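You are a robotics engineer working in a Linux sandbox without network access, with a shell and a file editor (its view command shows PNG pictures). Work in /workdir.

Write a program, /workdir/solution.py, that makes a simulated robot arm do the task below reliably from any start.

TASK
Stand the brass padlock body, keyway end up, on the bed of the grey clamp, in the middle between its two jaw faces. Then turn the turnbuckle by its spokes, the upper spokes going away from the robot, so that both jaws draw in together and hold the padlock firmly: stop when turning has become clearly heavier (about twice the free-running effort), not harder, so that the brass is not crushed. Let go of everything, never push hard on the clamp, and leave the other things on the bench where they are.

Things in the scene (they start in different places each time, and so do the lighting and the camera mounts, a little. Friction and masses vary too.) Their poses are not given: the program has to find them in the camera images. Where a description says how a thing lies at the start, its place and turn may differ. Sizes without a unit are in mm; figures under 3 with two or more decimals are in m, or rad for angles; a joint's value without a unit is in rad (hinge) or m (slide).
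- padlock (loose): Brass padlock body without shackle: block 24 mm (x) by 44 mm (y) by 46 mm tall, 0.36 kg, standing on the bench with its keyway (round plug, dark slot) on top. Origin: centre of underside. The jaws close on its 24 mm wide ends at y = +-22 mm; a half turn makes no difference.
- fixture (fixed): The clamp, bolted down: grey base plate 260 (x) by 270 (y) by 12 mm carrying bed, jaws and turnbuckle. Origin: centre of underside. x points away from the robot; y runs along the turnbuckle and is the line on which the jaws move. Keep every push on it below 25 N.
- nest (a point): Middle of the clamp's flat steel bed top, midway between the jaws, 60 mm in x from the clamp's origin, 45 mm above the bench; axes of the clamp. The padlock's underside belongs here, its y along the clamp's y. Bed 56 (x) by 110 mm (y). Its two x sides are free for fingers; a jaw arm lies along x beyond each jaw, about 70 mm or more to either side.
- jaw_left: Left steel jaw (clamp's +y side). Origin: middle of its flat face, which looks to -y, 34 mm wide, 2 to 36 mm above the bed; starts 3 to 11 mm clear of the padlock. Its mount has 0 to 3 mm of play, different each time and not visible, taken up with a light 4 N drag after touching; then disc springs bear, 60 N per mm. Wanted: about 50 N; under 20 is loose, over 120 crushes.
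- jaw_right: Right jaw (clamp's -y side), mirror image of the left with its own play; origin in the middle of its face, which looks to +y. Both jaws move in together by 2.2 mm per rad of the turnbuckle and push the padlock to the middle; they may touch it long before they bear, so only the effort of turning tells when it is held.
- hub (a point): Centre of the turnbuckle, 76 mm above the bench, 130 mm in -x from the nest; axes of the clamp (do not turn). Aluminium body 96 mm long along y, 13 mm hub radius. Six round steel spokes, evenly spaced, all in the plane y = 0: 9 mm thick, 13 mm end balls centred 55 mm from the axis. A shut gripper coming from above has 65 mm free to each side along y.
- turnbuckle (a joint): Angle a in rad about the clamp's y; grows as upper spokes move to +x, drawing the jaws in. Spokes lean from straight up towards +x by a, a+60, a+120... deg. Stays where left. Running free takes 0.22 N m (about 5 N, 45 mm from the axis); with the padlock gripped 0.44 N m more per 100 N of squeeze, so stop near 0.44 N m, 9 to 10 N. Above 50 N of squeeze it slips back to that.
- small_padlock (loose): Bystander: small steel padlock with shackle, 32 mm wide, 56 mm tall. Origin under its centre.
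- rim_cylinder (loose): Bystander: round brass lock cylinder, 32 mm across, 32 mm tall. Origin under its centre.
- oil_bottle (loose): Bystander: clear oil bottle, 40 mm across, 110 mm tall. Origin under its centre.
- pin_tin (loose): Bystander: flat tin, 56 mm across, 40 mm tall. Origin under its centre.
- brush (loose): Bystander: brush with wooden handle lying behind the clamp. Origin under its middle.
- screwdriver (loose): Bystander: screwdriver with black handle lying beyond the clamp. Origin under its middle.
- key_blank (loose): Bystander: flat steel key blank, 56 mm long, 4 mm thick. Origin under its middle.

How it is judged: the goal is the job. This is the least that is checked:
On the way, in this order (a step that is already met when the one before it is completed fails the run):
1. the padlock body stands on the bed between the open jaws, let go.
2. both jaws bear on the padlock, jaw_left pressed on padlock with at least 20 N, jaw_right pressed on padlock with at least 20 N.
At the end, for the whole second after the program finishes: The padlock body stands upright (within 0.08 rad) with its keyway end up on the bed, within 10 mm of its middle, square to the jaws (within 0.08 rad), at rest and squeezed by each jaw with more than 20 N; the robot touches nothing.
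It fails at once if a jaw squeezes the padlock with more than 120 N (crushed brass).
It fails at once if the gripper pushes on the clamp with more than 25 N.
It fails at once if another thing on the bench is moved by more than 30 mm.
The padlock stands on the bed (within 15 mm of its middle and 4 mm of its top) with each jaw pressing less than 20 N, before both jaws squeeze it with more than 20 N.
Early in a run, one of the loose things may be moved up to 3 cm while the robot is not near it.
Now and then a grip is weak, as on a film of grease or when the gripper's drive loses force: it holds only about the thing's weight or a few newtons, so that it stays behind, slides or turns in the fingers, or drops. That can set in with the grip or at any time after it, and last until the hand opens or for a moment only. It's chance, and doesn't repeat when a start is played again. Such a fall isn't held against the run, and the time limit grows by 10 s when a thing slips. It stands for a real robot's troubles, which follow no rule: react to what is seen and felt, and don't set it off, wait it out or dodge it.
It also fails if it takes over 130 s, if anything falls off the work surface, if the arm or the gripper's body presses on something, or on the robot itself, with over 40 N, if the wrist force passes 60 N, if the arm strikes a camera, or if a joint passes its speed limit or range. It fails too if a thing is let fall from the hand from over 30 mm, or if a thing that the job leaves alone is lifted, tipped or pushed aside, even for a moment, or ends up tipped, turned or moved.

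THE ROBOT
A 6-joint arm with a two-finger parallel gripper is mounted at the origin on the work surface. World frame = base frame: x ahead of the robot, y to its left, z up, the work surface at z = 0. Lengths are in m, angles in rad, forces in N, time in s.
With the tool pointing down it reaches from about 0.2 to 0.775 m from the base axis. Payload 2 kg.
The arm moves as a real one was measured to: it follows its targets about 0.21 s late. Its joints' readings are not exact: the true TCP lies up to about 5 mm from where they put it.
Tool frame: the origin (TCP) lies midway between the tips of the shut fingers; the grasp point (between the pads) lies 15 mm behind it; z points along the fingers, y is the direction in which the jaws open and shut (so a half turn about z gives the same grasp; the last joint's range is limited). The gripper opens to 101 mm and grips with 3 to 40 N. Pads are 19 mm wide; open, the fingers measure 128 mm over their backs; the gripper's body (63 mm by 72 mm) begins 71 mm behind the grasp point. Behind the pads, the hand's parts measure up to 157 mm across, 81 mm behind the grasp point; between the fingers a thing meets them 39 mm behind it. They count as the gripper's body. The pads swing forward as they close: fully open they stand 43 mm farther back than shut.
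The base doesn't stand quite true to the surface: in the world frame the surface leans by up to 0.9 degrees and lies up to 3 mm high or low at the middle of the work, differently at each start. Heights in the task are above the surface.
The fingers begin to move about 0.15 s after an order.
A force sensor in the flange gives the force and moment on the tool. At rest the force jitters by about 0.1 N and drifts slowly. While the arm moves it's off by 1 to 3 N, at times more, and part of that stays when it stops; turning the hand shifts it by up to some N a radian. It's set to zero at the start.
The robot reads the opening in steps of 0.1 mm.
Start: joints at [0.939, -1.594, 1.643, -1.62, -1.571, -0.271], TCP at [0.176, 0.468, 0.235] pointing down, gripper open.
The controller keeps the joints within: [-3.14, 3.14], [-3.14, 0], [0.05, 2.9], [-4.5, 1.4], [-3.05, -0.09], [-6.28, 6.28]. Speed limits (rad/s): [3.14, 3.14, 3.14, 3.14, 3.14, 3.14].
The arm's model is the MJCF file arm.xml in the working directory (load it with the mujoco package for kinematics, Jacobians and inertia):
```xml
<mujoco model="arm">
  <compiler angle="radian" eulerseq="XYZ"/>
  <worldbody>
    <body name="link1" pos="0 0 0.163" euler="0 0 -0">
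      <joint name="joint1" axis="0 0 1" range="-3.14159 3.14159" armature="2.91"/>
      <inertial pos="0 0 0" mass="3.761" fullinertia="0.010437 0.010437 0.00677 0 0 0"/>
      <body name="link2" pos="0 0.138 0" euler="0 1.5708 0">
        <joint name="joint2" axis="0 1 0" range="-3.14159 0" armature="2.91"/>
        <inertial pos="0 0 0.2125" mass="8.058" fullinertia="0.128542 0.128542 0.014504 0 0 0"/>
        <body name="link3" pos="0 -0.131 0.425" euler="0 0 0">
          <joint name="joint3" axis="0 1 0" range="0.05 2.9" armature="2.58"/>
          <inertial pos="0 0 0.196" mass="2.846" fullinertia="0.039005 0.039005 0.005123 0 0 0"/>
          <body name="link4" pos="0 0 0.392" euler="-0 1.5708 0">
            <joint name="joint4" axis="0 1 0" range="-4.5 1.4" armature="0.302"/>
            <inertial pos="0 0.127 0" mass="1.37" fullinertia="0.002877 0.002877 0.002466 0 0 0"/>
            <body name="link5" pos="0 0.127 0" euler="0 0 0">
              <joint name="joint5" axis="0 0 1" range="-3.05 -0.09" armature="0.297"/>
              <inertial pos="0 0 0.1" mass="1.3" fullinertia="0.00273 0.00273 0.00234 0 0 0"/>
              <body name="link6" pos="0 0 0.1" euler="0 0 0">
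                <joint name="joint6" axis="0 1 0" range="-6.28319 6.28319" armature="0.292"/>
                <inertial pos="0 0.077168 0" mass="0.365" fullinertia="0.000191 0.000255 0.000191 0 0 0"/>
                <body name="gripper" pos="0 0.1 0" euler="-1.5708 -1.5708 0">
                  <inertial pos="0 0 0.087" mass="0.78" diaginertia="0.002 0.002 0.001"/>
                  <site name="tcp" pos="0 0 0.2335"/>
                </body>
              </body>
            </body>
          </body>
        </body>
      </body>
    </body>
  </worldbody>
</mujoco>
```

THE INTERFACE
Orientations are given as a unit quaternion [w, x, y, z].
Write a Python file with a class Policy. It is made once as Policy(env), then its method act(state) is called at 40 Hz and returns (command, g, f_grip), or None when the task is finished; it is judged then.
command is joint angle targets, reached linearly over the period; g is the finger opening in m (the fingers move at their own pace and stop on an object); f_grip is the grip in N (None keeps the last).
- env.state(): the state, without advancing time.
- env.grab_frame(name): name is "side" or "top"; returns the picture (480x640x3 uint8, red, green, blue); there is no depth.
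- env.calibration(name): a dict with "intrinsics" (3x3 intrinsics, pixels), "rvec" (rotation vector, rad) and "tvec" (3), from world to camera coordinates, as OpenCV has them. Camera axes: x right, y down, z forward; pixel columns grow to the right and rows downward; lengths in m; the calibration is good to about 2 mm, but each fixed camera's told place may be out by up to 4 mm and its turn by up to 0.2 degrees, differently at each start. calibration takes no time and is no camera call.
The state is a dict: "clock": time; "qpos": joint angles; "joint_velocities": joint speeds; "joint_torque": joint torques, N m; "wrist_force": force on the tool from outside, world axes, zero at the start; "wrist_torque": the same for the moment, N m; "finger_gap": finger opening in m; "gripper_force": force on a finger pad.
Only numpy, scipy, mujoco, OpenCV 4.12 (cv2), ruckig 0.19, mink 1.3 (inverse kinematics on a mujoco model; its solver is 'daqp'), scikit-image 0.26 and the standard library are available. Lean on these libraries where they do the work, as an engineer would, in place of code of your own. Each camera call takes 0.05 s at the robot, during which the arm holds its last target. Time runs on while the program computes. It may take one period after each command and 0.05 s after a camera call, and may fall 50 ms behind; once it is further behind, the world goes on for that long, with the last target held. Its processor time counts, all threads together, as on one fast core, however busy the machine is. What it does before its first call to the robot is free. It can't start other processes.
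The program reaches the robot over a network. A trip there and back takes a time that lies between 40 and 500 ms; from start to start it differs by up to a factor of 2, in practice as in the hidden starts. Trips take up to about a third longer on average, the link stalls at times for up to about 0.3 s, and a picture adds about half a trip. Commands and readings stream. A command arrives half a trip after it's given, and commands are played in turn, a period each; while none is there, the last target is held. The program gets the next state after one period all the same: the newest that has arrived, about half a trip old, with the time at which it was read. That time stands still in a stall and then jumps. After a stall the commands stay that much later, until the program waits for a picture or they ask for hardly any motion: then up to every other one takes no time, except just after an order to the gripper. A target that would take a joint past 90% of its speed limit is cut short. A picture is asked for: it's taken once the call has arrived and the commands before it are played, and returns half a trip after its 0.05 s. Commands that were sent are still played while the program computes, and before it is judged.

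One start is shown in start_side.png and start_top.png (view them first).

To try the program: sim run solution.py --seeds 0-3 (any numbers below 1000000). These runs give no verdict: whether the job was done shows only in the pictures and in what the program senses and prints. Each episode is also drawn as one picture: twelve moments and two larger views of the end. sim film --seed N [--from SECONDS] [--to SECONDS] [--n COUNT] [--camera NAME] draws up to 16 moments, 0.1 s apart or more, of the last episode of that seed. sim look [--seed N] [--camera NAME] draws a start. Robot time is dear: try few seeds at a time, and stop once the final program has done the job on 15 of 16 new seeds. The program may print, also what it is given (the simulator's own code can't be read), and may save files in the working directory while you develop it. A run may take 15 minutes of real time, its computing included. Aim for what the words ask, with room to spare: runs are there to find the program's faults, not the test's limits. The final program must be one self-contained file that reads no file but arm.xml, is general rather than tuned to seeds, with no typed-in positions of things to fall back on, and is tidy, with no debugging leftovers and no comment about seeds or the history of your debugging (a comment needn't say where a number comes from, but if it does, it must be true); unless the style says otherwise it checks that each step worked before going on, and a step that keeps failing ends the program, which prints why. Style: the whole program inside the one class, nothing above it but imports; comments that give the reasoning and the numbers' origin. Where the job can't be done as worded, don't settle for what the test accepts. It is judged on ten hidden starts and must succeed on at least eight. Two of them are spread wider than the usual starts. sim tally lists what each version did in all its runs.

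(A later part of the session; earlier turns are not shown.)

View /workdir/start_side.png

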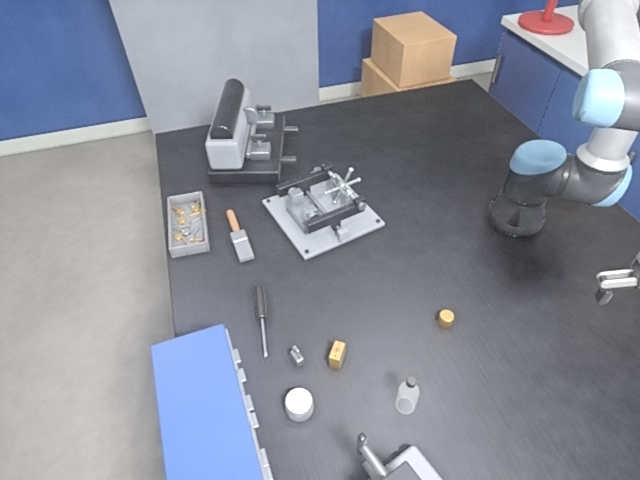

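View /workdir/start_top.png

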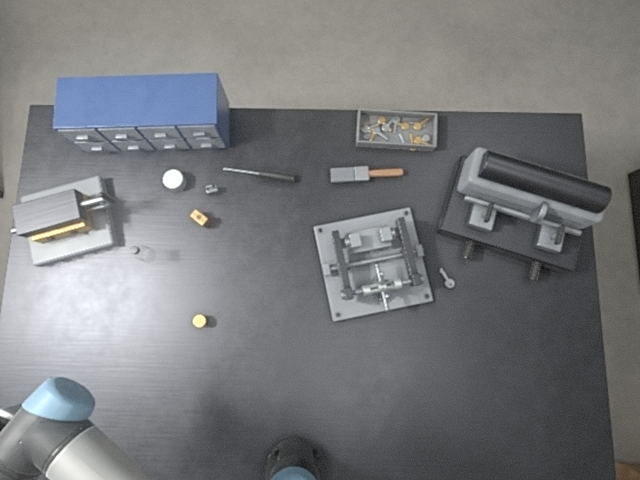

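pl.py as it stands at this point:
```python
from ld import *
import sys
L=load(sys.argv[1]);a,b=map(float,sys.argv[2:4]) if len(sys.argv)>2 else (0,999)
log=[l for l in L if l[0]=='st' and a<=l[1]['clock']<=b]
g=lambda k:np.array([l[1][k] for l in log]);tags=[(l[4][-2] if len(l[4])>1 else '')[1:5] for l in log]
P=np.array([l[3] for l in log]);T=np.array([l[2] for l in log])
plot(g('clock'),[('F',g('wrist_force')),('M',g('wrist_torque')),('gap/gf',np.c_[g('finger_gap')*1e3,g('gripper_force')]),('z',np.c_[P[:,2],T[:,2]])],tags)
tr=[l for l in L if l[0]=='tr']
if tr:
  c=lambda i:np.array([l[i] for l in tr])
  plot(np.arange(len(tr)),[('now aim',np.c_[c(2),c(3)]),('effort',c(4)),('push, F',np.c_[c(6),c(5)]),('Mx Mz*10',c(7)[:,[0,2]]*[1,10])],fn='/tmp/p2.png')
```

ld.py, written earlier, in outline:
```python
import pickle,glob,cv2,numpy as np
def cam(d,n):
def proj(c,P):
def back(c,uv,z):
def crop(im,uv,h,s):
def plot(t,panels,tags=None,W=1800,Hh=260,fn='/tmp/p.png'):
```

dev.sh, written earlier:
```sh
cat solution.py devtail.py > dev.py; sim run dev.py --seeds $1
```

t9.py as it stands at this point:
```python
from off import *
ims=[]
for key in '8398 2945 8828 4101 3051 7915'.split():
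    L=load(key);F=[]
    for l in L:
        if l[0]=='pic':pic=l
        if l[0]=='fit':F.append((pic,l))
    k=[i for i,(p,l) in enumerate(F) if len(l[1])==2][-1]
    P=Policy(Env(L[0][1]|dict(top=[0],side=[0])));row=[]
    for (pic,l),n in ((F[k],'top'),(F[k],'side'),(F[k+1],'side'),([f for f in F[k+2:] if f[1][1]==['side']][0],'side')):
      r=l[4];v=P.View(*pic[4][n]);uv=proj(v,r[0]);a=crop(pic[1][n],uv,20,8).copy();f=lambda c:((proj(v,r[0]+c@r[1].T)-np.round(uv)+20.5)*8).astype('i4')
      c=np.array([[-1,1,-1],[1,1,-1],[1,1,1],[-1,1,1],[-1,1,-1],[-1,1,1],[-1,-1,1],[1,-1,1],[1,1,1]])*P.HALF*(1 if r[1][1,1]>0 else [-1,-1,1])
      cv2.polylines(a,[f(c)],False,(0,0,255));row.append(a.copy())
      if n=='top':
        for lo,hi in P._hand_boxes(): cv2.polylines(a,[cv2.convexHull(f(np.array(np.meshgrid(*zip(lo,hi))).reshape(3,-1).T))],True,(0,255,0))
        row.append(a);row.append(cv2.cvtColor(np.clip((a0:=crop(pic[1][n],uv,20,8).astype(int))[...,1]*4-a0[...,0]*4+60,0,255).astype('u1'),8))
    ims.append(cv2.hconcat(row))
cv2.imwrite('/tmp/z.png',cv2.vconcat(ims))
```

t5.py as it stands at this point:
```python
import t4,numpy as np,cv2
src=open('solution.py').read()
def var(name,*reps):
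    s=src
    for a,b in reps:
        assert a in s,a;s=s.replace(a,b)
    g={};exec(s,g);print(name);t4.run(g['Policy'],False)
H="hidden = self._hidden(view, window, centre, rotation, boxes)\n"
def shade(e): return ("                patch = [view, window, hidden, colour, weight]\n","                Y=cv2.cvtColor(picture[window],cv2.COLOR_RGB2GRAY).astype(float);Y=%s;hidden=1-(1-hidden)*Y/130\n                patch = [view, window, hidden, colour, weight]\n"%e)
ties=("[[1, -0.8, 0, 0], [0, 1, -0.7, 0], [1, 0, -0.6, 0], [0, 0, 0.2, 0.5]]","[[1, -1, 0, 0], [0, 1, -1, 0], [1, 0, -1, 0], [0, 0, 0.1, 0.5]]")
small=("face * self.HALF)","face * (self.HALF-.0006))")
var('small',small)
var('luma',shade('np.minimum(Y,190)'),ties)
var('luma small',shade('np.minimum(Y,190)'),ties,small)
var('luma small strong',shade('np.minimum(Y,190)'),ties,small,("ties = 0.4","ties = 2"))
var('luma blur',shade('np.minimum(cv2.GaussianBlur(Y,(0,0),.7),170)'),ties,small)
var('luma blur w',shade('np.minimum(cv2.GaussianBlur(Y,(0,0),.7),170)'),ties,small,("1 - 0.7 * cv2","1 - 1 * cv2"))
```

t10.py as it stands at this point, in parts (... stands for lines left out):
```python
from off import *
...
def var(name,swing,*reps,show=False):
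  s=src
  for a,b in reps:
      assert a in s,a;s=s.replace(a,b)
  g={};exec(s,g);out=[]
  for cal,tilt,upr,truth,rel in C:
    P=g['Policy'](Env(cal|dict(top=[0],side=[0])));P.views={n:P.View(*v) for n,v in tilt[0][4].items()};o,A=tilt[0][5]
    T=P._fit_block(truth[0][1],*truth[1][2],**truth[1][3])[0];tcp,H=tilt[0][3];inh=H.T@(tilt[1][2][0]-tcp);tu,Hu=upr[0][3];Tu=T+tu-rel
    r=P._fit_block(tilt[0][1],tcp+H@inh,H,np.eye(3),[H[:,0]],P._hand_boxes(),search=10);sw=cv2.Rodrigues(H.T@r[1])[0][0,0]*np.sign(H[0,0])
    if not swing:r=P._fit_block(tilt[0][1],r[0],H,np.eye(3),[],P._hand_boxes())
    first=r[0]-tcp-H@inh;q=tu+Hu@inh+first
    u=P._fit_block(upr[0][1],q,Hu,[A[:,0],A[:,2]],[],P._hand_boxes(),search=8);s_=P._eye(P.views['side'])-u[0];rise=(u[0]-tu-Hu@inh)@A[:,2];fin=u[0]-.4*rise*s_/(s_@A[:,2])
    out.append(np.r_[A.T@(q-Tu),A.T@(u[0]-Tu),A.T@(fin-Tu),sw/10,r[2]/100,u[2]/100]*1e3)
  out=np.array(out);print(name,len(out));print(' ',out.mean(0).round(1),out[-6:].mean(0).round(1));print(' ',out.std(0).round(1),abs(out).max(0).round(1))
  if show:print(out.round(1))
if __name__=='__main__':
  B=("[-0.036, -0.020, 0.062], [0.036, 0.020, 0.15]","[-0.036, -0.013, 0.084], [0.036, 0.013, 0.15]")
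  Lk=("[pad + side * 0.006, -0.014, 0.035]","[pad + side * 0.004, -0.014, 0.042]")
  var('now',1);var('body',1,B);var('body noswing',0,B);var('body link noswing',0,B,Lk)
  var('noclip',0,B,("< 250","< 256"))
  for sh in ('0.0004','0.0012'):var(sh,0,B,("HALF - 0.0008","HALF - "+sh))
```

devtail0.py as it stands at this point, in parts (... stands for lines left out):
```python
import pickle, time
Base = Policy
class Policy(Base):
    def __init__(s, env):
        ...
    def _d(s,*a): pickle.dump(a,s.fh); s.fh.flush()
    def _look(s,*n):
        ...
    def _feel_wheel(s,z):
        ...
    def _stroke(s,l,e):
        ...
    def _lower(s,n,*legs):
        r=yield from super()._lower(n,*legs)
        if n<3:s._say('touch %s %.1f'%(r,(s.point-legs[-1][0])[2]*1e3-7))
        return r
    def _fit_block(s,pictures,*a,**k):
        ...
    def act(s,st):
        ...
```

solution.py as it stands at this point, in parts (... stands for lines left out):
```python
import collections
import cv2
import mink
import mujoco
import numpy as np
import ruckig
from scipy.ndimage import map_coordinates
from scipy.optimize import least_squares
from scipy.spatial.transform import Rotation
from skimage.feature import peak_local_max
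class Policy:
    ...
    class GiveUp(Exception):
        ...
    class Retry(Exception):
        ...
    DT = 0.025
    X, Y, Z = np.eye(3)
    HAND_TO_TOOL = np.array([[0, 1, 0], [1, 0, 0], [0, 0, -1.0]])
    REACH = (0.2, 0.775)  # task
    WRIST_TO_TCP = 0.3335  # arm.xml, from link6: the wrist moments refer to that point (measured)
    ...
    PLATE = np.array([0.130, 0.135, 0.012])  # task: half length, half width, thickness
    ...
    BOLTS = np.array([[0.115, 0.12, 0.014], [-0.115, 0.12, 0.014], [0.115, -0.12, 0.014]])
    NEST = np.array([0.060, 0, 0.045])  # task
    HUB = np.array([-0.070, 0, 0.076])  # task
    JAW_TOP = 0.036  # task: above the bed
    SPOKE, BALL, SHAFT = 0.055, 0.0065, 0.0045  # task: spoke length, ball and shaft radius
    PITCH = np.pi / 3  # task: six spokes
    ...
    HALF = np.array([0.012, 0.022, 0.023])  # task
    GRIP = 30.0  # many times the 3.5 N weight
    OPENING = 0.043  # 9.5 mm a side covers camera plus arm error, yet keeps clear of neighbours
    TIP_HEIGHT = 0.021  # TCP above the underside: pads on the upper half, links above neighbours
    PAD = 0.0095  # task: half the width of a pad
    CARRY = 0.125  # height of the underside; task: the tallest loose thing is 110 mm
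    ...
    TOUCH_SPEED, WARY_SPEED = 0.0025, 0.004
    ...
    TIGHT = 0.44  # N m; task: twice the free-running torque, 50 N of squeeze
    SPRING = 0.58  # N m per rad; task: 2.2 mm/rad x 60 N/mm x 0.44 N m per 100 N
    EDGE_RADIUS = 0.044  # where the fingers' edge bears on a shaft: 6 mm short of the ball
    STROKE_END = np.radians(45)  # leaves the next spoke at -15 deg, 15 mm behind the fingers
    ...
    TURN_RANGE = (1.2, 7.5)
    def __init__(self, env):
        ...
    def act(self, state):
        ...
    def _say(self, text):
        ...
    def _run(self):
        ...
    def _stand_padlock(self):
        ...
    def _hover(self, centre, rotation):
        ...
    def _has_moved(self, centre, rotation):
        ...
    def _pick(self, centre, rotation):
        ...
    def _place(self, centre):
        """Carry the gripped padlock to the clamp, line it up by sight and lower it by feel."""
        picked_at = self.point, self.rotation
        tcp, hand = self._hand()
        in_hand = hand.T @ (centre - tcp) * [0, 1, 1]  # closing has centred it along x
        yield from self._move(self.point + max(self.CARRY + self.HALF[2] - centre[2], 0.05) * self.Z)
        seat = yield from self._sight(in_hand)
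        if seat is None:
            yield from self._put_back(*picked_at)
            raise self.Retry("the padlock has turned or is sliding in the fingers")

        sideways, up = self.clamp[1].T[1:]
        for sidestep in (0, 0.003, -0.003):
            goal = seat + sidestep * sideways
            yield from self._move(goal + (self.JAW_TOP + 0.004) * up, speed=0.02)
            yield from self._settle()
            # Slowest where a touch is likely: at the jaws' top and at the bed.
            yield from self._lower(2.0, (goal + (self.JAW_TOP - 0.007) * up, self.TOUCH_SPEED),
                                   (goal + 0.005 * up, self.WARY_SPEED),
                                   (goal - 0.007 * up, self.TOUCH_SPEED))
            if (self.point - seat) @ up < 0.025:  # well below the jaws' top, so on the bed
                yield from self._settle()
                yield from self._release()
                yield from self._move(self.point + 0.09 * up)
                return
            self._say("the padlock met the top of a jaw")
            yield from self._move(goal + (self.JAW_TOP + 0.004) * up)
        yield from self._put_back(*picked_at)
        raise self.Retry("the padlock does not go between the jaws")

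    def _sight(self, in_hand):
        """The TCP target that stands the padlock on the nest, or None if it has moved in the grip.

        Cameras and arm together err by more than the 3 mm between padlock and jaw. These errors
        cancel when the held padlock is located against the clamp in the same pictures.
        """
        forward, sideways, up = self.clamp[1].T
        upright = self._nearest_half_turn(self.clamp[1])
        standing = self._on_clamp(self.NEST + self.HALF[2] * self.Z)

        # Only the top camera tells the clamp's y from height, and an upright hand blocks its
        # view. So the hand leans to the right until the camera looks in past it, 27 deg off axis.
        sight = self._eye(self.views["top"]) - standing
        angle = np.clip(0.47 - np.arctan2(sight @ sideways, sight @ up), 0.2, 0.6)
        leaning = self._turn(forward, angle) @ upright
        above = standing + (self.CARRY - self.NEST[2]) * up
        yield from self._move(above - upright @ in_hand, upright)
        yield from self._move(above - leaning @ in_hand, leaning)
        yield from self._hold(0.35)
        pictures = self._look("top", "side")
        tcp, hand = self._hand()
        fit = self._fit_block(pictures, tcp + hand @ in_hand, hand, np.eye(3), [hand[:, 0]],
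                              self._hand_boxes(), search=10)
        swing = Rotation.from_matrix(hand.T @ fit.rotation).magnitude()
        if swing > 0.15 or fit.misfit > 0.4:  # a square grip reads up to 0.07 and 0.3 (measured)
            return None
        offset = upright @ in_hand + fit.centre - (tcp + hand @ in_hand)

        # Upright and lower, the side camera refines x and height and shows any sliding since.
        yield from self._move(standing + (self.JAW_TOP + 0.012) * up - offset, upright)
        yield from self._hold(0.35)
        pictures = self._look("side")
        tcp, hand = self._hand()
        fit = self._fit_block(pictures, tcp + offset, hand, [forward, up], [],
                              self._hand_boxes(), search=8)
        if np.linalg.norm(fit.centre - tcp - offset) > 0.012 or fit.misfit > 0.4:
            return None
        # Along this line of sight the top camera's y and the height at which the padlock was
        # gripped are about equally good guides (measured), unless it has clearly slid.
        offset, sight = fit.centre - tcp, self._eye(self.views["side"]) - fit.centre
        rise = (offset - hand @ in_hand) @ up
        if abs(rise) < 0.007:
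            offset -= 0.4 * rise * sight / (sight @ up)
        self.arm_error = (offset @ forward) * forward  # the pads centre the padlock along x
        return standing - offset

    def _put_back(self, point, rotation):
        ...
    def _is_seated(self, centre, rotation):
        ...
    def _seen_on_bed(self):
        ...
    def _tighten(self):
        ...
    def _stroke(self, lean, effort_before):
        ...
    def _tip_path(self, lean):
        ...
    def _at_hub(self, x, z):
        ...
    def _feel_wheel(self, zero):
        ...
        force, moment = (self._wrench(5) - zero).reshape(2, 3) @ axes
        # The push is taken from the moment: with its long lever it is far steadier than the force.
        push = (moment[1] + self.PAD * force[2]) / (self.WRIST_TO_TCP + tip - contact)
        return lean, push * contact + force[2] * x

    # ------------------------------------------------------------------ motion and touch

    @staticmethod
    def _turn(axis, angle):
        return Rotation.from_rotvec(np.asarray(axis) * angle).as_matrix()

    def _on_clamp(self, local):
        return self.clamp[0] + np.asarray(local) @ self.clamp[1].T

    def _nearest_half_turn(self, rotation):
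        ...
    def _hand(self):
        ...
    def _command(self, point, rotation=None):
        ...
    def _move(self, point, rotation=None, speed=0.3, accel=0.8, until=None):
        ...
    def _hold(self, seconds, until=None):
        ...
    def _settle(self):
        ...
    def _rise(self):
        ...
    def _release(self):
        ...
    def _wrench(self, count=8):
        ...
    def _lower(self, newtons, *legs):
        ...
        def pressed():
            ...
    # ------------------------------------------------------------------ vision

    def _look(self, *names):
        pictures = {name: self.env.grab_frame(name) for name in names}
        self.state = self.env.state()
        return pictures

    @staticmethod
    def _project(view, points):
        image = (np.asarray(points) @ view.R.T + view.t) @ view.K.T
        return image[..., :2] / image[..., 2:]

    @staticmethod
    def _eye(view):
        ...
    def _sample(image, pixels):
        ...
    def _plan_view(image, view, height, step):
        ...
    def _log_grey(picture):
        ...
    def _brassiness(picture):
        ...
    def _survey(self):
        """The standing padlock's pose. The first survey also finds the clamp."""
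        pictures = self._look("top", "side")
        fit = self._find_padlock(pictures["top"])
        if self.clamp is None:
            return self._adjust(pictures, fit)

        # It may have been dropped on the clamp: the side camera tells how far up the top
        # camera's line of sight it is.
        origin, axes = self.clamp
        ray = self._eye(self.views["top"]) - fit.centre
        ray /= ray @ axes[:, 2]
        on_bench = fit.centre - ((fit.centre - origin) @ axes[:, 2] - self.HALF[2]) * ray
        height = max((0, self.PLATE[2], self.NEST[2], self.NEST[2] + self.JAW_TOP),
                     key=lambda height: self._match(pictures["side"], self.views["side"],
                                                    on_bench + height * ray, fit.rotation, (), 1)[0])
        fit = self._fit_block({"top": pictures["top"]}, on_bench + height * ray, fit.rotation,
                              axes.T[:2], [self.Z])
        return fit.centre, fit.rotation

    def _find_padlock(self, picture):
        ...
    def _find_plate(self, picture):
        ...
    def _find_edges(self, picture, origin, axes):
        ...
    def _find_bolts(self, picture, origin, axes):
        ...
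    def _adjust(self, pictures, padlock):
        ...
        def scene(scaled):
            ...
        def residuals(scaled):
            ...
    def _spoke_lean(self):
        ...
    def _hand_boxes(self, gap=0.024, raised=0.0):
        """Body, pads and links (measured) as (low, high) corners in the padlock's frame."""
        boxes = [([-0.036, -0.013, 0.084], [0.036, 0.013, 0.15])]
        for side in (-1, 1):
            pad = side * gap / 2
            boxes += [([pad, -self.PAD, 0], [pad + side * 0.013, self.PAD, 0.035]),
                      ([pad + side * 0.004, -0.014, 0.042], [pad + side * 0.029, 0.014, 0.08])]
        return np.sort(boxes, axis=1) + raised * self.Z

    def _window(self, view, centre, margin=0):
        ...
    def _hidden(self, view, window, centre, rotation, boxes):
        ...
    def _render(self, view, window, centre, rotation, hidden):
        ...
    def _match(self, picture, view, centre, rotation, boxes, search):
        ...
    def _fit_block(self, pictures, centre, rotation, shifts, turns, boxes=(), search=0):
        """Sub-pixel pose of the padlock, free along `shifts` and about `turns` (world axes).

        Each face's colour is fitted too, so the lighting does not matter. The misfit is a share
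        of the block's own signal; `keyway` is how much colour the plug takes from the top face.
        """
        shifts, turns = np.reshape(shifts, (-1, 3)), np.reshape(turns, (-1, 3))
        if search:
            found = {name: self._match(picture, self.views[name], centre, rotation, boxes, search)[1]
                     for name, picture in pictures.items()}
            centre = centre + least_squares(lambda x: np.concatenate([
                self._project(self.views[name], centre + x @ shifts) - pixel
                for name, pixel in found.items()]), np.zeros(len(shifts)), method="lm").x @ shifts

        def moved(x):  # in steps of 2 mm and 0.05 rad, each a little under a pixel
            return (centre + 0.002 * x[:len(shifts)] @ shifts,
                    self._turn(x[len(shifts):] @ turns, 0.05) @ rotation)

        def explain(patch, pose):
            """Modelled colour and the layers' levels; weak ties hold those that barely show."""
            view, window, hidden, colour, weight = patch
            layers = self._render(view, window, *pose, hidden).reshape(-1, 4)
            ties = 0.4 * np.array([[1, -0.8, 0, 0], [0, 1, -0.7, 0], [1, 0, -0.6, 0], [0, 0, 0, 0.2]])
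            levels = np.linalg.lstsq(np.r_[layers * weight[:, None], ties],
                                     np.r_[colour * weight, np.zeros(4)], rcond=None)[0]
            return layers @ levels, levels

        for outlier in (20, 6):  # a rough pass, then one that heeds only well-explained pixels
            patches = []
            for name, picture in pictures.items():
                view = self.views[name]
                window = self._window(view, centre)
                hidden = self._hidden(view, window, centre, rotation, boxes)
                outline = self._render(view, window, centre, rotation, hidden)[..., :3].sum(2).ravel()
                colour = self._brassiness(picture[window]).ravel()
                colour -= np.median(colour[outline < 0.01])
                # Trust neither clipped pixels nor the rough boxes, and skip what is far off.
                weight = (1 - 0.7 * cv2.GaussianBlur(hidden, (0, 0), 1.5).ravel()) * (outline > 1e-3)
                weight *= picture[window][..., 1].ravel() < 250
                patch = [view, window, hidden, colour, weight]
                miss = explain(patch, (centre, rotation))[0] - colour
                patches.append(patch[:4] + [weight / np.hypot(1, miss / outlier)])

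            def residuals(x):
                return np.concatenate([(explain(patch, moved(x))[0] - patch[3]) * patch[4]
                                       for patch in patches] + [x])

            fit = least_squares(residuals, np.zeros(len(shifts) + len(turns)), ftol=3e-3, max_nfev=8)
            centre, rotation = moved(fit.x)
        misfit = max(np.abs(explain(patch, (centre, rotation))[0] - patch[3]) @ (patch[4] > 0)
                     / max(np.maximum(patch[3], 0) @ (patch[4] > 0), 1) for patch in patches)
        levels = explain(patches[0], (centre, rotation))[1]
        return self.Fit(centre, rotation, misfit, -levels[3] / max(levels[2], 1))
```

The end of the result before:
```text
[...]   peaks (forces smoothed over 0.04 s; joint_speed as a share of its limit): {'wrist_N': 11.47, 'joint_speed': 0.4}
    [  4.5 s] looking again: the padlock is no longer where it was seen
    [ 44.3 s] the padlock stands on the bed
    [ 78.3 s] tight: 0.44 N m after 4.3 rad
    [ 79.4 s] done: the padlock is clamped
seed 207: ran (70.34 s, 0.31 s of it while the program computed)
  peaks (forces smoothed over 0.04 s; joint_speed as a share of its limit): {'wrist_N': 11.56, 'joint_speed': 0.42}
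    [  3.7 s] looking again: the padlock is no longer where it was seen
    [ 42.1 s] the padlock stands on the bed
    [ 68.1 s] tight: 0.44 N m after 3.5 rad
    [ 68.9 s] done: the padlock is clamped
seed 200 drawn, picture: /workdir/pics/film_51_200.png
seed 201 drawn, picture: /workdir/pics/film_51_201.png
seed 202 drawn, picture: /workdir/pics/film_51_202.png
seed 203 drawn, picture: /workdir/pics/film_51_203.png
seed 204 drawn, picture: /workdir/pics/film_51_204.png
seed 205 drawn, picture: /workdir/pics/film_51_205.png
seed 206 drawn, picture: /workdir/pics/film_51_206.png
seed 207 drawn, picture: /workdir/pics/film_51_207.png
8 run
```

```bash
cd /workdir; cp pics/film_51_200.png /tmp/f200.png; sh dev.sh 200
```

View /tmp/f200.png

```text
seed 200: ran (106.55 s, 0.36 s of it while the program computed)
  peaks (forces smoothed over 0.04 s; joint_speed as a share of its limit): {'wrist_N': 11.77, 'joint_speed': 0.4}
    key 6969
       fit ['side'] [-8.5 10.4  0. ] 0.00 0.38 0.23
    [  4.3 s] looking again: the padlock is no longer where it was seen
       fit ['top'] [-1.8 -0.6  0. ] 0.36 0.29 -3.28
       fit ['top'] [ 0.5  0.7 -0. ] 0.05 0.06 0.81
       fit ['top'] [ 0. -0. -0.] 0.00 0.06 0.81
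       fit ['side'] [-0.1  0.8  0. ] 0.00 0.11 0.96
    [ 19.9 s] looking again: the padlock slipped out of the fingers
       fit ['top'] [-1.8 -0.6  0. ] 0.36 0.29 -3.31
       fit ['top'] [-0.6  1.8  0. ] 0.06 0.06 0.87
       fit ['top'] [0. 0. 0.] 0.00 0.06 0.87
       fit ['side'] [-0.2  0.4  0. ] 0.00 0.11 0.95
       fit ['top', 'side'] [-0.7 -7.4 -5.8] 0.06 0.26 1.26
       fit ['side'] [-0.1  0.  -2.3] 0.00 0.17 1.10
    [ 47.6 s] touch True 28.7
    [ 47.6 s] the padlock met the top of a jaw
    [ 54.0 s] touch True 28.7
    [ 54.0 s] the padlock met the top of a jaw
    [ 70.7 s] touch False -7.0
       fit ['side'] [-0.9  5.9 -0. ] 0.05 0.13 0.45
    [ 74.5 s] the padlock stands on the bed
       fit ['top'] [-2.   4.4  0. ] 0.01 0.09 0.71
    TRUTH [-2.   4.4  0. ] 0.09
    [ 83.2 s] stroke 0.36 0.79 0.268 dz -0.0
    [ 90.1 s] stroke -0.24 0.79 0.276 dz -1.1
    [ 97.2 s] stroke -0.25 0.79 0.260 dz -1.5
    [104.1 s] stroke -0.26 0.75 0.446 dz -1.5
    [104.1 s] tight: 0.45 N m after 3.5 rad
       fit ['side'] [-1.3  3.7 -0. ] 0.06 0.14 0.58
    [105.1 s] done: the padlock is clamped
1 run
```

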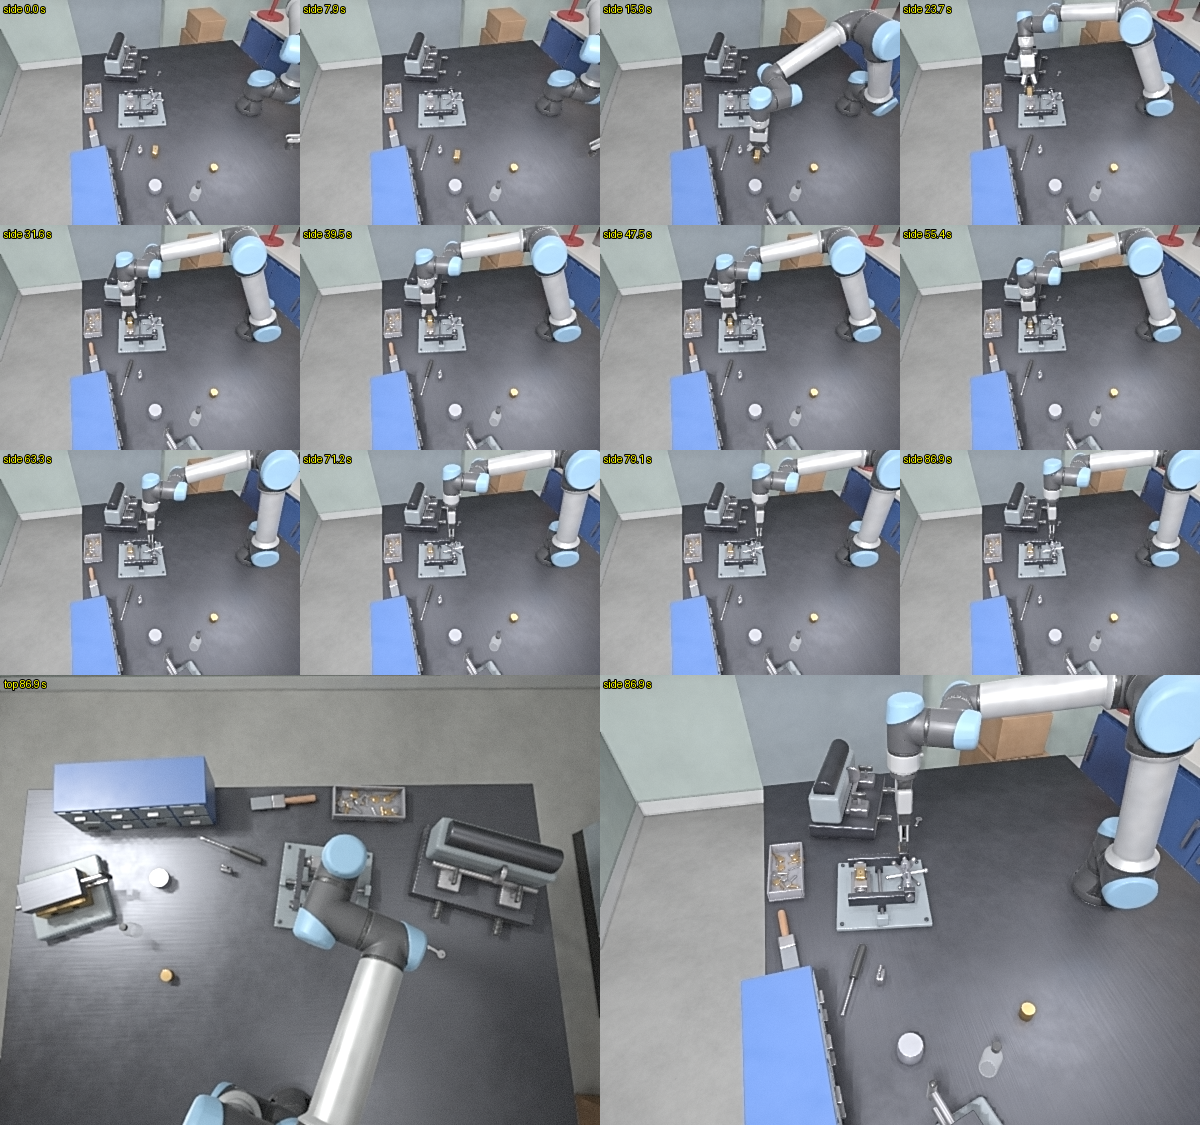

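```bash
cd /workdir; sed -i "s/for key in '8398 2945 8828 4101 3051 7915'.split()/for key in sys.argv[1:]/" t9.py; python t9.py 6969; python pl.py 6969 14 56; python - <<'E'
from ld import *
np.set_printoptions(suppress=True,precision=4,linewidth=200)
L=load('6969')
for l in L:
    if l[0]=='pic' and 36<l[2]['clock']<46: print(list(l[1]),l[2]['clock'],l[3][0],l[2]['qpos'],l[2]['joint_velocities']);print(l[5][0],l[5][1][:,2])
    if l[0]=='st' and 38<l[1]['clock']<44 and int(l[1]['clock']*40)%6==0: print(round(l[1]['clock'],2),(l[3]-l[2])*1e3,abs(l[1]['joint_velocities']).max().round(3),l[4][-2:])
E
```

View /tmp/z.png

View /tmp/p.png

```text
38.1 [-1.1013  4.3331 -0.656 ] 0.081 ['_sight', '_move']
38.56 [-0.5045 -0.6647 -0.9822] 0.214 ['_sight', '_hold']
38.85 [-0.6219  0.3618 -1.2286] 0.643 ['_sight', '_hold']
['top', 'side'] 39.8083 [ 0.6889 -0.1213  0.1461] [-0.5497 -1.0379  1.1929 -1.5605 -1.1947 -2.0098] [ 0.      0.0002 -0.0003  0.0001  0.0008 -0.0002]
[ 0.6305 -0.1139 -0.0001] [-0.0057  0.0025  1.    ]
39.91 [-0.2123 -0.0483 -0.3023] 0.001 ['_sight', '_move']
40.05 [-0.4223 -0.7964  2.7869] 0.002 ['_sight', '_move']
40.2 [-0.938  -2.6545 10.4009] 0.002 ['_sight', '_move']
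40.35 [-1.5432 -4.9106 19.1644] 0.079 ['_sight', '_move']
40.52 [-1.8804 -5.771  21.3331] 0.414 ['_sight', '_move']
40.67 [-1.8923 -4.2185 15.3311] 0.735 ['_sight', '_move']
40.81 [-1.5211 -1.8575  7.4628] 0.717 ['_sight', '_hold']
40.96 [-0.854  -0.14    2.0518] 0.4 ['_sight', '_hold']
['side'] 41.45 [ 0.6907 -0.1148  0.1197] [-0.3573 -1.0738  1.2894 -1.7913 -1.5706 -1.7848] [ 0.0021 -0.0005  0.0004 -0.0019 -0.0056  0.0028]
[ 0.6305 -0.1139 -0.0001] [-0.0057  0.0025  1.    ]
41.56 [-0.2616  0.1012  0.522 ] 0.002 ['_place', '_move']
41.71 [-0.3553  0.1183  4.0106] 0.001 ['_place', '_move']
41.86 [-0.378   0.1177  5.1449] 0.005 ['_place', '_move']
42.32 [-0.2741  0.1053  0.0248] 0.011 ['_settle', '_hold']
42.46 [-0.2508  0.0924 -0.3547] 0.003 ['_settle', '_hold']
42.62 [-0.2431  0.0938 -0.2549] 0.001 ['_lower', '_move']
42.76 [-0.2409  0.0932  0.038 ] 0.0 ['_lower', '_move']
42.9 [-0.2465  0.0911  0.4039] 0.001 ['_lower', '_move']
42.91 [-0.2431  0.0899  0.4676] 0.002 ['_lower', '_move']
43.06 [-0.2445  0.0905  0.6301] 0.004 ['_lower', '_move']
43.35 [-0.249   0.0925  0.7259] 0.006 ['_lower', '_move']
43.37 [-0.2481  0.0922  0.7514] 0.005 ['_lower', '_move']
43.51 [-0.2458  0.0957  0.7109] 0.006 ['_lower', '_move']
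43.65 [-0.2517  0.0938  0.7271] 0.005 ['_lower', '_move']
43.8 [-0.251   0.0937  0.7367] 0.005 ['_lower', '_move']
```

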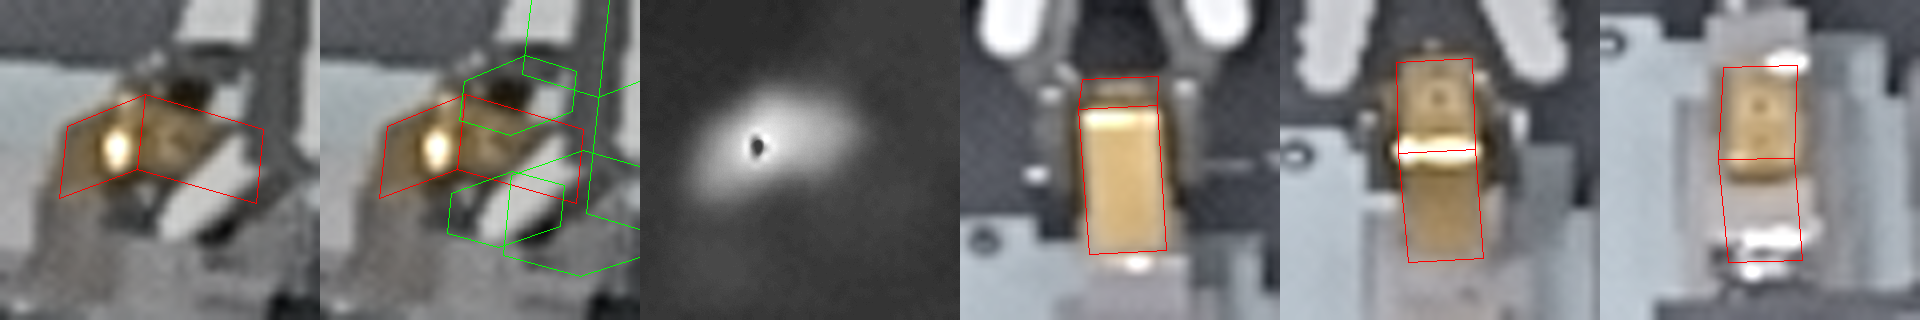

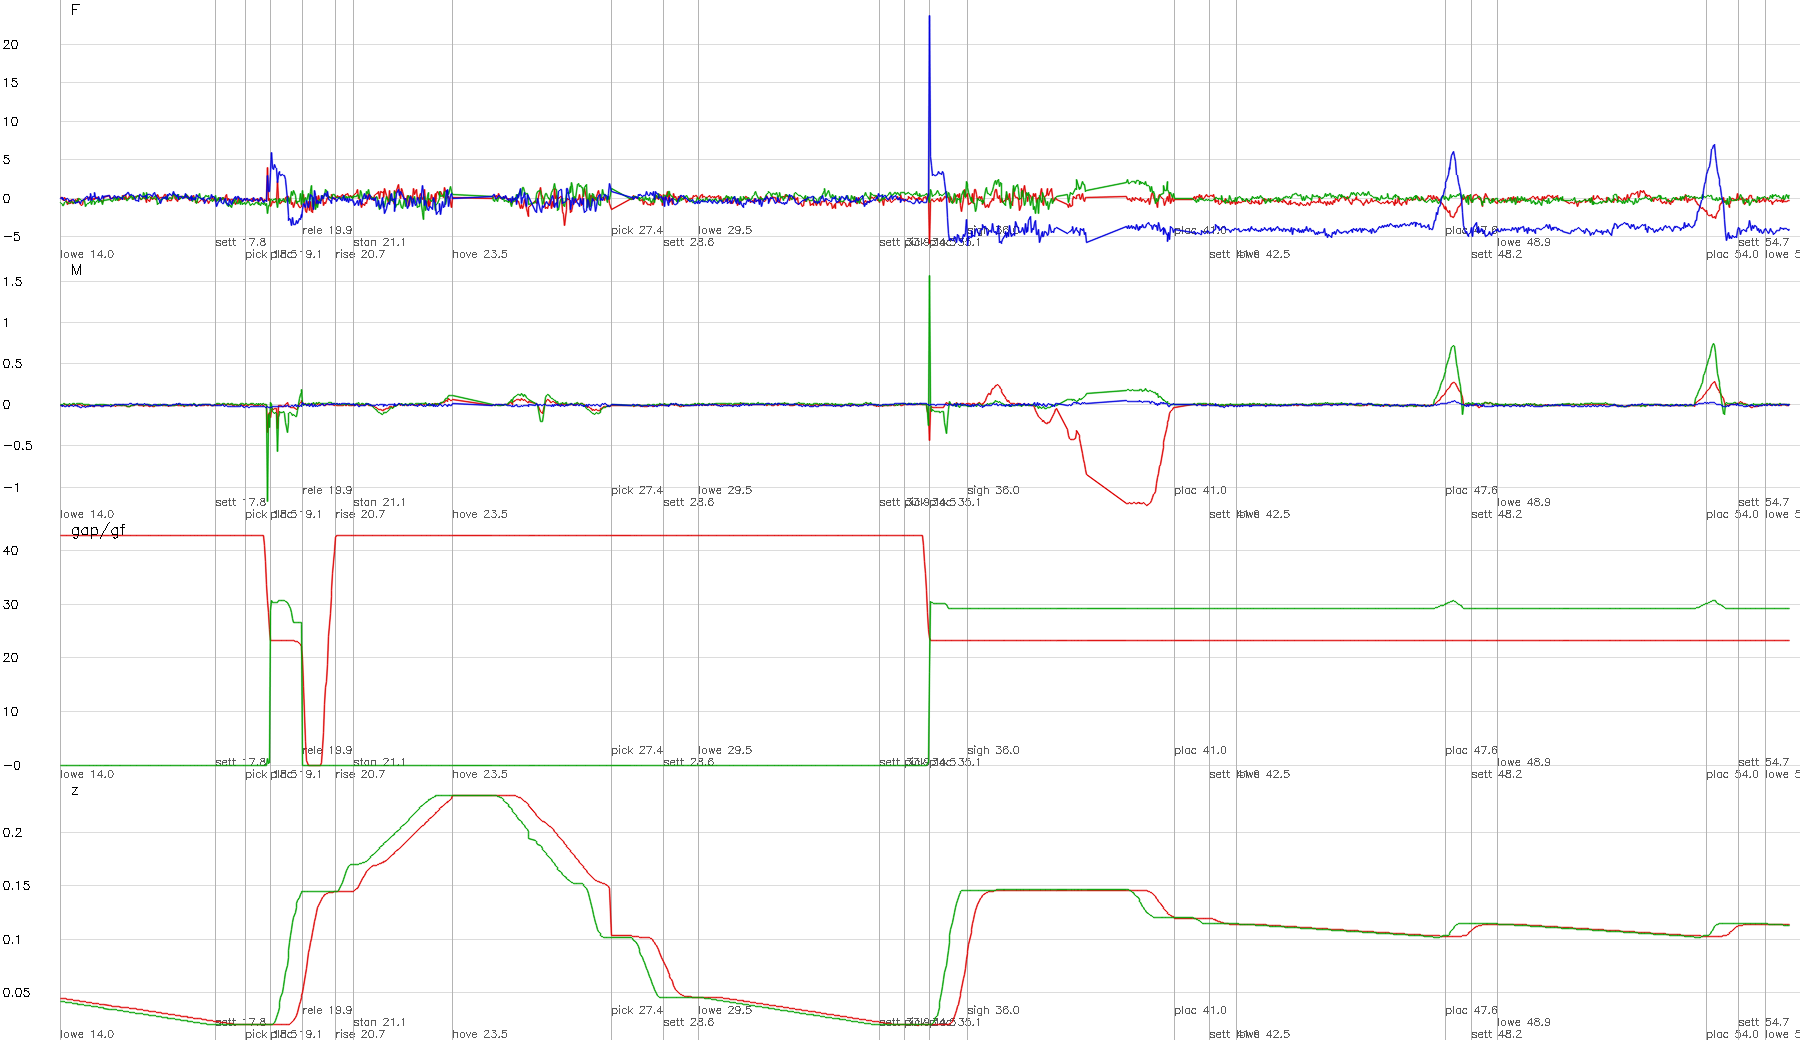

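```bash
cd /workdir; cat > t11.py <<'E'
from t10 import *
import t10,sys
def shade(e): return ("                patch = [view, window, hidden, colour, weight]\n","                Y=cv2.cvtColor(picture[window],cv2.COLOR_RGB2GRAY).astype(float)\n                if len(boxes)>1: hidden=1-(1-hidden)*(%s)/130\n                patch = [view, window, hidden, colour, weight]\n"%e)
def ties(w): return ("ties = 0.4 * np.array([[1, -0.8, 0, 0], [0, 1, -0.7, 0], [1, 0, -0.6, 0], [0, 0, 0, 0.2]])","ties = %s*np.array([[1,-1,0,0],[0,1,-1,0],[1,0,-1,0],[0,0,0,.2]]) if len(boxes)>1 else 0.4 * np.array([[1, -0.8, 0, 0], [0, 1, -0.7, 0], [1, 0, -0.6, 0], [0, 0, 0, 0.2]])"%w)
link=("[pad + side * 0.029, 0.014, 0.08])]","[pad + side * 0.029, 0.014, 0.08]),([side*.008,-.015,.06],[side*.036,.015,.095])]")
far=("0.013, 0.15])]","0.013, 0.15]),([-.04,-.06,.024],[.04,.0,.025])]")
size=lambda v:("HALF - 0.0008","HALF - (%s if len(getattr(self,'bx',[]))>1 else .0008)"%v)
bx=("        shifts, turns = np.reshape","        self.bx=boxes;shifts, turns = np.reshape")
V={'now':(),'link':(link,),
'luma190':(shade('np.minimum(Y,190)'),ties(.4)),
'luma190 link':(shade('np.minimum(Y,190)'),ties(.4),link),
'luma150 link':(shade('np.minimum(Y,150)'),ties(.4),link),
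'luma190 link t2':(shade('np.minimum(Y,190)'),ties(2),link),
'luma190 link s0':(shade('np.minimum(Y,190)'),ties(.4),link,size(.0003),bx),
'luma255 link':(shade('Y'),ties(.4),link),
}
if __name__=='__main__':
  for k in list(V)[int(sys.argv[1])::4]: var(k,1,*V[k])
E
sed -i "s/abs(out).max(0).round(1))/abs(out).max(0).round(1));print('  y:',out[:,1].round(1));print('  fin:',out[:,7].round(1))/" t10.py
for i in 0 1 2 3; do OPENBLAS_NUM_THREADS=1 python t11.py $i > /tmp/o$i & done; wait; cat /tmp/o[0-3]
```

```text
now 18
  [ 0.2 -2.2  0.3 -0.5 -2.2 -1.9 -0.3 -0.8 -0.5 -0.5  1.9  1.6] [ 0.2 -1.8  0.1 -0.4 -1.8 -1.9 -0.2 -0.3 -0.4 -0.5  2.   1.6]
  [1.  1.9 2.5 1.1 1.9 1.8 1.  1.4 1.3 3.6 0.4 0.2] [2.  7.3 4.8 2.5 7.3 7.1 2.2 3.7 3.9 6.7 2.6 2.1]
  y: [-3.7 -1.2 -2.4 -3.5 -2.6 -3.6 -2.5 -2.3 -2.1 -2.8 -2.9  0.5  0.7  0.9 -0.8 -0.5 -3.9 -7.3]
  fin: [-1.9  0.1 -1.5 -1.2 -1.8 -1.8 -0.6 -2.   0.3 -1.9 -1.2  1.3  0.7  2.   0.5  0.7 -2.  -3.7]
luma150 link 18
  [ 0.2 -1.7  1.4 -0.6 -1.7 -1.1 -0.5 -0.6 -0.  -4.4  2.   1.6] [ 0.2 -1.4  1.1 -0.5 -1.4 -0.8 -0.3 -0.3  0.2 -4.2  2.   1.6]
  [1.  1.8 2.3 1.3 1.8 1.9 1.2 1.4 1.3 3.7 0.5 0.2] [2.1 6.1 6.3 2.9 6.1 4.8 2.7 3.4 2.8 9.9 3.6 2.2]
  y: [-2.9  0.  -2.3 -3.  -3.8 -2.9 -1.1 -1.9 -1.4 -1.2 -2.6  0.5  1.3  0.5 -0.8  0.1 -3.2 -6.1]
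  fin: [-1.4  0.9 -1.6 -1.  -2.4 -1.3  0.3 -1.9  0.7 -1.  -1.1  1.2  0.6  1.8  0.3  0.8 -1.7 -3.4]
link 18
  [ 0.2 -2.   0.8 -0.4 -2.  -1.6 -0.3 -0.6 -0.3 -2.4  1.9  1.6] [ 0.3 -1.5  0.8 -0.3 -1.5 -1.4 -0.1 -0.1 -0.1 -2.4  2.   1.6]
  [1.  1.9 2.2 1.1 1.9 1.9 1.  1.5 1.3 3.5 0.5 0.2] [2.  6.7 4.5 2.4 6.7 6.5 2.1 3.3 3.5 9.5 3.2 2.1]
  y: [-3.3 -0.6 -2.2 -3.1 -3.3 -3.3 -2.4 -2.4 -1.4 -2.3 -2.9  0.4  0.8  1.2 -0.8  0.5 -3.7 -6.7]
  fin: [-1.6  0.5 -1.4 -0.9 -2.2 -1.5 -0.5 -2.2  0.7 -1.6 -1.2  1.3  0.5  2.3  0.5  1.2 -1.9 -3.3]
luma190 link t2 18
  [ 0.2 -1.2  1.9 -0.7 -1.2 -0.1 -0.7 -0.5  0.6 -5.9  2.3  1.7] [ 0.1 -0.7  1.9 -0.7 -0.7  0.4 -0.6 -0.1  0.9 -6.3  2.3  1.6]
  [1.  1.7 2.1 1.3 1.7 1.9 1.2 1.2 1.3 3.4 0.6 0.2] [ 2.   4.9  6.8  2.8  4.9  4.1  2.7  2.9  3.1 11.3  4.2  2.2]
  y: [-2.6 -0.3 -1.5 -2.3 -3.8 -2.4 -0.2 -1.2 -0.8 -1.  -2.2  0.8  1.7  1.  -0.   0.4 -2.5 -4.9]
  fin: [-1.3  0.4 -1.2 -0.8 -2.6 -1.3  0.  -1.6  0.8 -1.  -0.9  0.8  0.8  1.6  0.5  0.7 -1.3 -2.9]
luma190 18
  [ 0.  -1.5  1.2 -0.7 -1.5 -0.5 -0.6 -0.6  0.3 -3.7  1.9  1.6] [-0.  -1.1  0.9 -0.6 -1.1 -0.2 -0.5 -0.3  0.5 -3.6  1.9  1.6]
  [1.1 1.8 2.3 1.5 1.8 1.8 1.4 1.3 1.3 3.8 0.4 0.2] [ 2.   5.6  5.9  3.1  5.6  4.3  2.9  3.2  2.8 10.   2.9  2.2]
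  y: [-2.3  0.  -2.5 -2.5 -3.4 -2.7 -0.8 -1.6 -1.4 -1.4 -2.2  0.9  1.5  0.9 -0.3  0.2 -3.5 -5.6]
  fin: [-1.1  1.  -1.8 -1.  -2.4 -1.3  0.  -1.7  0.5 -1.2 -1.   1.   0.7  1.7  0.3  0.7 -1.9 -3.2]
luma190 link s0 18
  [ 0.1 -2.8  0.6 -0.4 -2.8 -1.1 -0.3 -1.7 -0.  -1.9  1.8  1.6] [ 0.2 -2.5  0.2 -0.2 -2.5 -0.5 -0.1 -1.5  0.4 -1.2  1.8  1.6]
  [1.1 1.7 2.3 1.3 1.7 2.  1.2 1.3 1.4 3.7 0.4 0.3] [1.9 6.7 6.  3.2 6.7 5.  2.9 4.  2.9 8.  2.8 2.3]
  y: [-3.8 -1.  -3.7 -3.9 -4.9 -3.9 -1.7 -3.3 -2.6 -2.6 -3.3 -0.6 -0.1 -0.6 -1.9 -1.2 -4.6 -6.7]
  fin: [-2.3  0.3 -2.9 -1.9 -3.3 -2.1 -0.5 -3.4 -0.6 -2.4 -1.5 -0.4 -0.8  0.4 -1.2 -0.6 -3.1 -4. ]
luma190 link 18
  [ 0.1 -1.4  1.4 -0.7 -1.4 -0.5 -0.6 -0.6  0.3 -4.9  2.   1.6] [ 0.  -1.1  1.1 -0.5 -1.1 -0.2 -0.4 -0.3  0.6 -4.8  2.   1.5]
  [1.1 1.7 2.3 1.4 1.7 1.8 1.4 1.3 1.3 3.6 0.5 0.2] [ 2.1  5.5  6.7  3.1  5.5  4.1  2.9  3.2  2.9 10.6  3.4  2.2]
  y: [-2.7 -0.2 -2.5 -2.5 -3.1 -2.7 -0.3 -1.8 -1.2 -1.1 -2.2  0.9  1.5  0.8 -0.6  0.2 -3.2 -5.5]
  fin: [-1.3  0.8 -1.7 -0.9 -2.1 -1.2  0.4 -1.9  0.6 -0.9 -0.9  0.9  0.7  1.6  0.1  0.7 -1.7 -3.2]
luma255 link 18
  [ 0.  -1.3  1.4 -0.6 -1.3 -0.2 -0.6 -0.5  0.5 -5.5  2.1  1.6] [-0.2 -0.9  1.2 -0.5 -0.9  0.1 -0.4 -0.2  0.8 -6.1  2.2  1.5]
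  [1.2 1.7 2.2 1.4 1.7 1.8 1.3 1.3 1.3 3.5 0.5 0.2] [ 2.3  4.8  6.8  3.1  4.8  4.   2.9  2.7  3.  11.4  3.3  2.2]
  y: [-2.6  0.  -2.5 -2.7 -3.3 -2.5 -0.1 -1.5 -1.2 -0.9 -1.9  0.9  1.7  0.8 -0.2  0.4 -3.2 -4.8]
  fin: [-1.3  0.7 -1.7 -1.  -2.3 -1.2  0.3 -1.7  0.6 -0.9 -0.8  0.9  0.9  1.6  0.4  0.7 -1.8 -2.7]
```

```bash
cd /workdir; python - <<'E'
s=open('solution.py').read()
def rep(a,b):
    global s
    assert a in s,a
    s=s.replace(a,b)
a=s.index("        sideways, up = self.clamp[1].T[1:]\n        for sidestep");b=s.index("        yield from self._put_back(*picked_at)\n        raise self.Retry(\"the padlock does not go")
s=s[:a]+'''        sideways, up = self.clamp[1].T[1:]
        for sidestep in (0, 0, 0.003, -0.003):
            goal = seat + sidestep * sideways
            yield from self._move(goal + (self.JAW_TOP + 0.004) * up, speed=0.02)
            yield from self._settle()
            # Slowest where a touch is likely: at the jaws' top and at the bed.
            if not (yield from self._lower(2.0, (goal + (self.JAW_TOP - 0.007) * up, self.TOUCH_SPEED),
                                           (goal + 0.005 * up, self.WARY_SPEED),
                                           (goal - 0.012 * up, self.TOUCH_SPEED))):
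                raise self.Retry("the bed was not felt")
            height = (self.point - seat) @ up
            if height < self.JAW_TOP / 2:
                yield from self._settle()
                yield from self._release()
                yield from self._move(self.point + 0.09 * up)
                return
            self._say("the padlock met the top of a jaw")
            yield from self._move(self.point + 0.004 * up)
            # That gives its true height, and so its place on the side camera's line of sight.
            seat = seat + (height - self.JAW_TOP) * self._sight_line("side", seat)
'''+s[b:]
rep('''        sight = self._eye(self.views["top"]) - standing
        angle = np.clip(0.47 - np.arctan2(sight @ sideways, sight @ up), 0.2, 0.6)
''','''        angle = np.clip(0.47 - np.arctan(self._sight_line("top", standing) @ sideways), 0.2, 0.6)
''')
rep('''        offset, sight = fit.centre - tcp, self._eye(self.views["side"]) - fit.centre
''','''        offset = fit.centre - tcp
''')
rep('''        if abs(rise) < 0.007:
            offset -= 0.4 * rise * sight / (sight @ up)
''','''        if abs(rise) < 0.013:
            offset -= 0.5 * rise * self._sight_line("side", fit.centre)
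''')
rep('''    @staticmethod
    def _sample(''','''    def _sight_line(self, name, point):
        """The step from `point` towards a camera that gains one unit of height above the bench."""
        line = self._eye(self.views[name]) - point
        return line / (line @ self.clamp[1][:, 2])

    @staticmethod
    def _sample(''')
rep('''        ray = self._eye(self.views["top"]) - fit.centre
        ray /= ray @ axes[:, 2]
''','''        ray = self._sight_line("top", fit.centre)
''')
rep("def _sight(self, in_hand)","def _line_up(self, in_hand)");rep("self._sight(in_hand)","self._line_up(in_hand)")
open('solution.py','w').write(s)
for f in ('devtail.py','devtail0.py'):
    t=open(f).read().replace("[2]*1e3-7)","[2]*1e3-12)");open(f,'w').write(t)
E
cat > fault.py <<'E'
    def _line_up(s,ih):
        r=yield from super()._line_up(ih)
        if s.key=='2945': r=r+.008*s._sight_line('side',r)
        if s.key=='4101': r=r-.009*s._sight_line('side',r)
        return r
E
cat solution.py devtail.py fault.py > devf.py; sim run devf.py --seeds 200,5,10 | grep -vE "drawn|printed|fit \['top'\]"
```

```text
seed 200: ran (76.53 s, 0.28 s of it while the program computed)
  peaks (forces smoothed over 0.04 s; joint_speed as a share of its limit): {'wrist_N': 11.57, 'joint_speed': 0.4}
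    key 6969
       fit ['side'] [-8.5 10.3 -0. ] 0.00 0.38 0.30
    [  4.3 s] looking again: the padlock is no longer where it was seen
       fit ['side'] [-0.1  0.8  0. ] 0.00 0.11 0.96
       fit ['top', 'side'] [-0.8 -6.4 -3.8] 0.03 0.27 1.12
       fit ['side'] [-0.6 -0.  -3.8] 0.00 0.13 0.99
    [ 40.9 s] touch True -3.1
       fit ['side'] [-0.6  5.1 -0. ] 0.04 0.11 0.82
    [ 44.8 s] the padlock stands on the bed
    TRUTH [-1.1  2.   0. ] 0.09
    [ 53.4 s] stroke 0.36 0.79 0.271 dz -0.0
    [ 60.3 s] stroke -0.23 0.79 0.250 dz -1.5
    [ 67.3 s] stroke -0.25 0.79 0.247 dz -1.9
    [ 74.2 s] stroke -0.25 0.75 0.442 dz -2.3
    [ 74.2 s] tight: 0.44 N m after 3.5 rad
       fit ['side'] [-0.8  1.7  0. ] 0.05 0.12 0.61
    [ 75.1 s] done: the padlock is clamped
seed 5: ran (74.33 s, 0.17 s of it while the program computed)
  peaks (forces smoothed over 0.04 s; joint_speed as a share of its limit): {'wrist_N': 11.64, 'joint_speed': 0.39}
    key 2945
       fit ['side'] [-0.3 -1.   0. ] 0.00 0.11 0.75
       fit ['top', 'side'] [-0.6 -3.2  1.2] 0.07 0.23 1.21
       fit ['side'] [-1.5 -0.  -6.5] 0.00 0.20 0.74
    [ 23.7 s] touch True 25.1
    [ 23.7 s] the padlock met the top of a jaw
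    [ 38.3 s] touch True 0.3
       fit ['side'] [0.5 1.4 0. ] 0.01 0.07 0.59
    [ 42.3 s] the padlock stands on the bed
    TRUTH [ 0.5  0.1 -0. ] 0.07
    [ 51.6 s] stroke -0.02 0.79 0.242 dz 0.0
    [ 58.5 s] stroke -0.21 0.79 0.224 dz -2.3
    [ 65.3 s] stroke -0.24 0.79 0.236 dz -3.0
    [ 72.1 s] stroke -0.26 0.78 0.441 dz -3.0
    [ 72.1 s] tight: 0.44 N m after 3.9 rad
       fit ['side'] [ 0.6  2.5 -0. ] 0.02 0.10 0.65
    [ 72.9 s] done: the padlock is clamped
seed 10: ran (80.58 s, 0.28 s of it while the program computed)
  peaks (forces smoothed over 0.04 s; joint_speed as a share of its limit): {'wrist_N': 11.78, 'joint_speed': 0.4}
    key 4101
       fit ['side'] [-0.4 -0.2  0. ] 0.00 0.08 0.90
    [ 12.0 s] looking again: the padlock slipped out of the fingers
       fit ['side'] [-0.9 -1.  -0. ] 0.00 0.09 0.75
       fit ['top', 'side'] [-0.5 -5.  -1.9] 0.02 0.18 1.36
       fit ['side'] [-1.4 -0.  -1.1] 0.00 0.17 0.95
    [ 44.6 s] touch True 10.2
       fit ['side'] [ 0.4 -4.3  0. ] 0.02 0.09 0.68
    [ 48.5 s] the padlock stands on the bed
    TRUTH [ 0.8 -7.7 -0. ] 0.05
    [ 57.6 s] stroke 0.17 0.79 0.284 dz 0.0
    [ 64.4 s] stroke -0.17 0.79 0.248 dz -4.2
    [ 71.4 s] stroke -0.24 0.79 0.253 dz -4.9
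    [ 78.3 s] stroke -0.25 0.77 0.445 dz -5.3
    [ 78.3 s] tight: 0.44 N m after 3.7 rad
       fit ['side'] [ 0.5  4.8 -0. ] 0.03 0.11 0.93
    [ 79.2 s] done: the padlock is clamped
3 run
```

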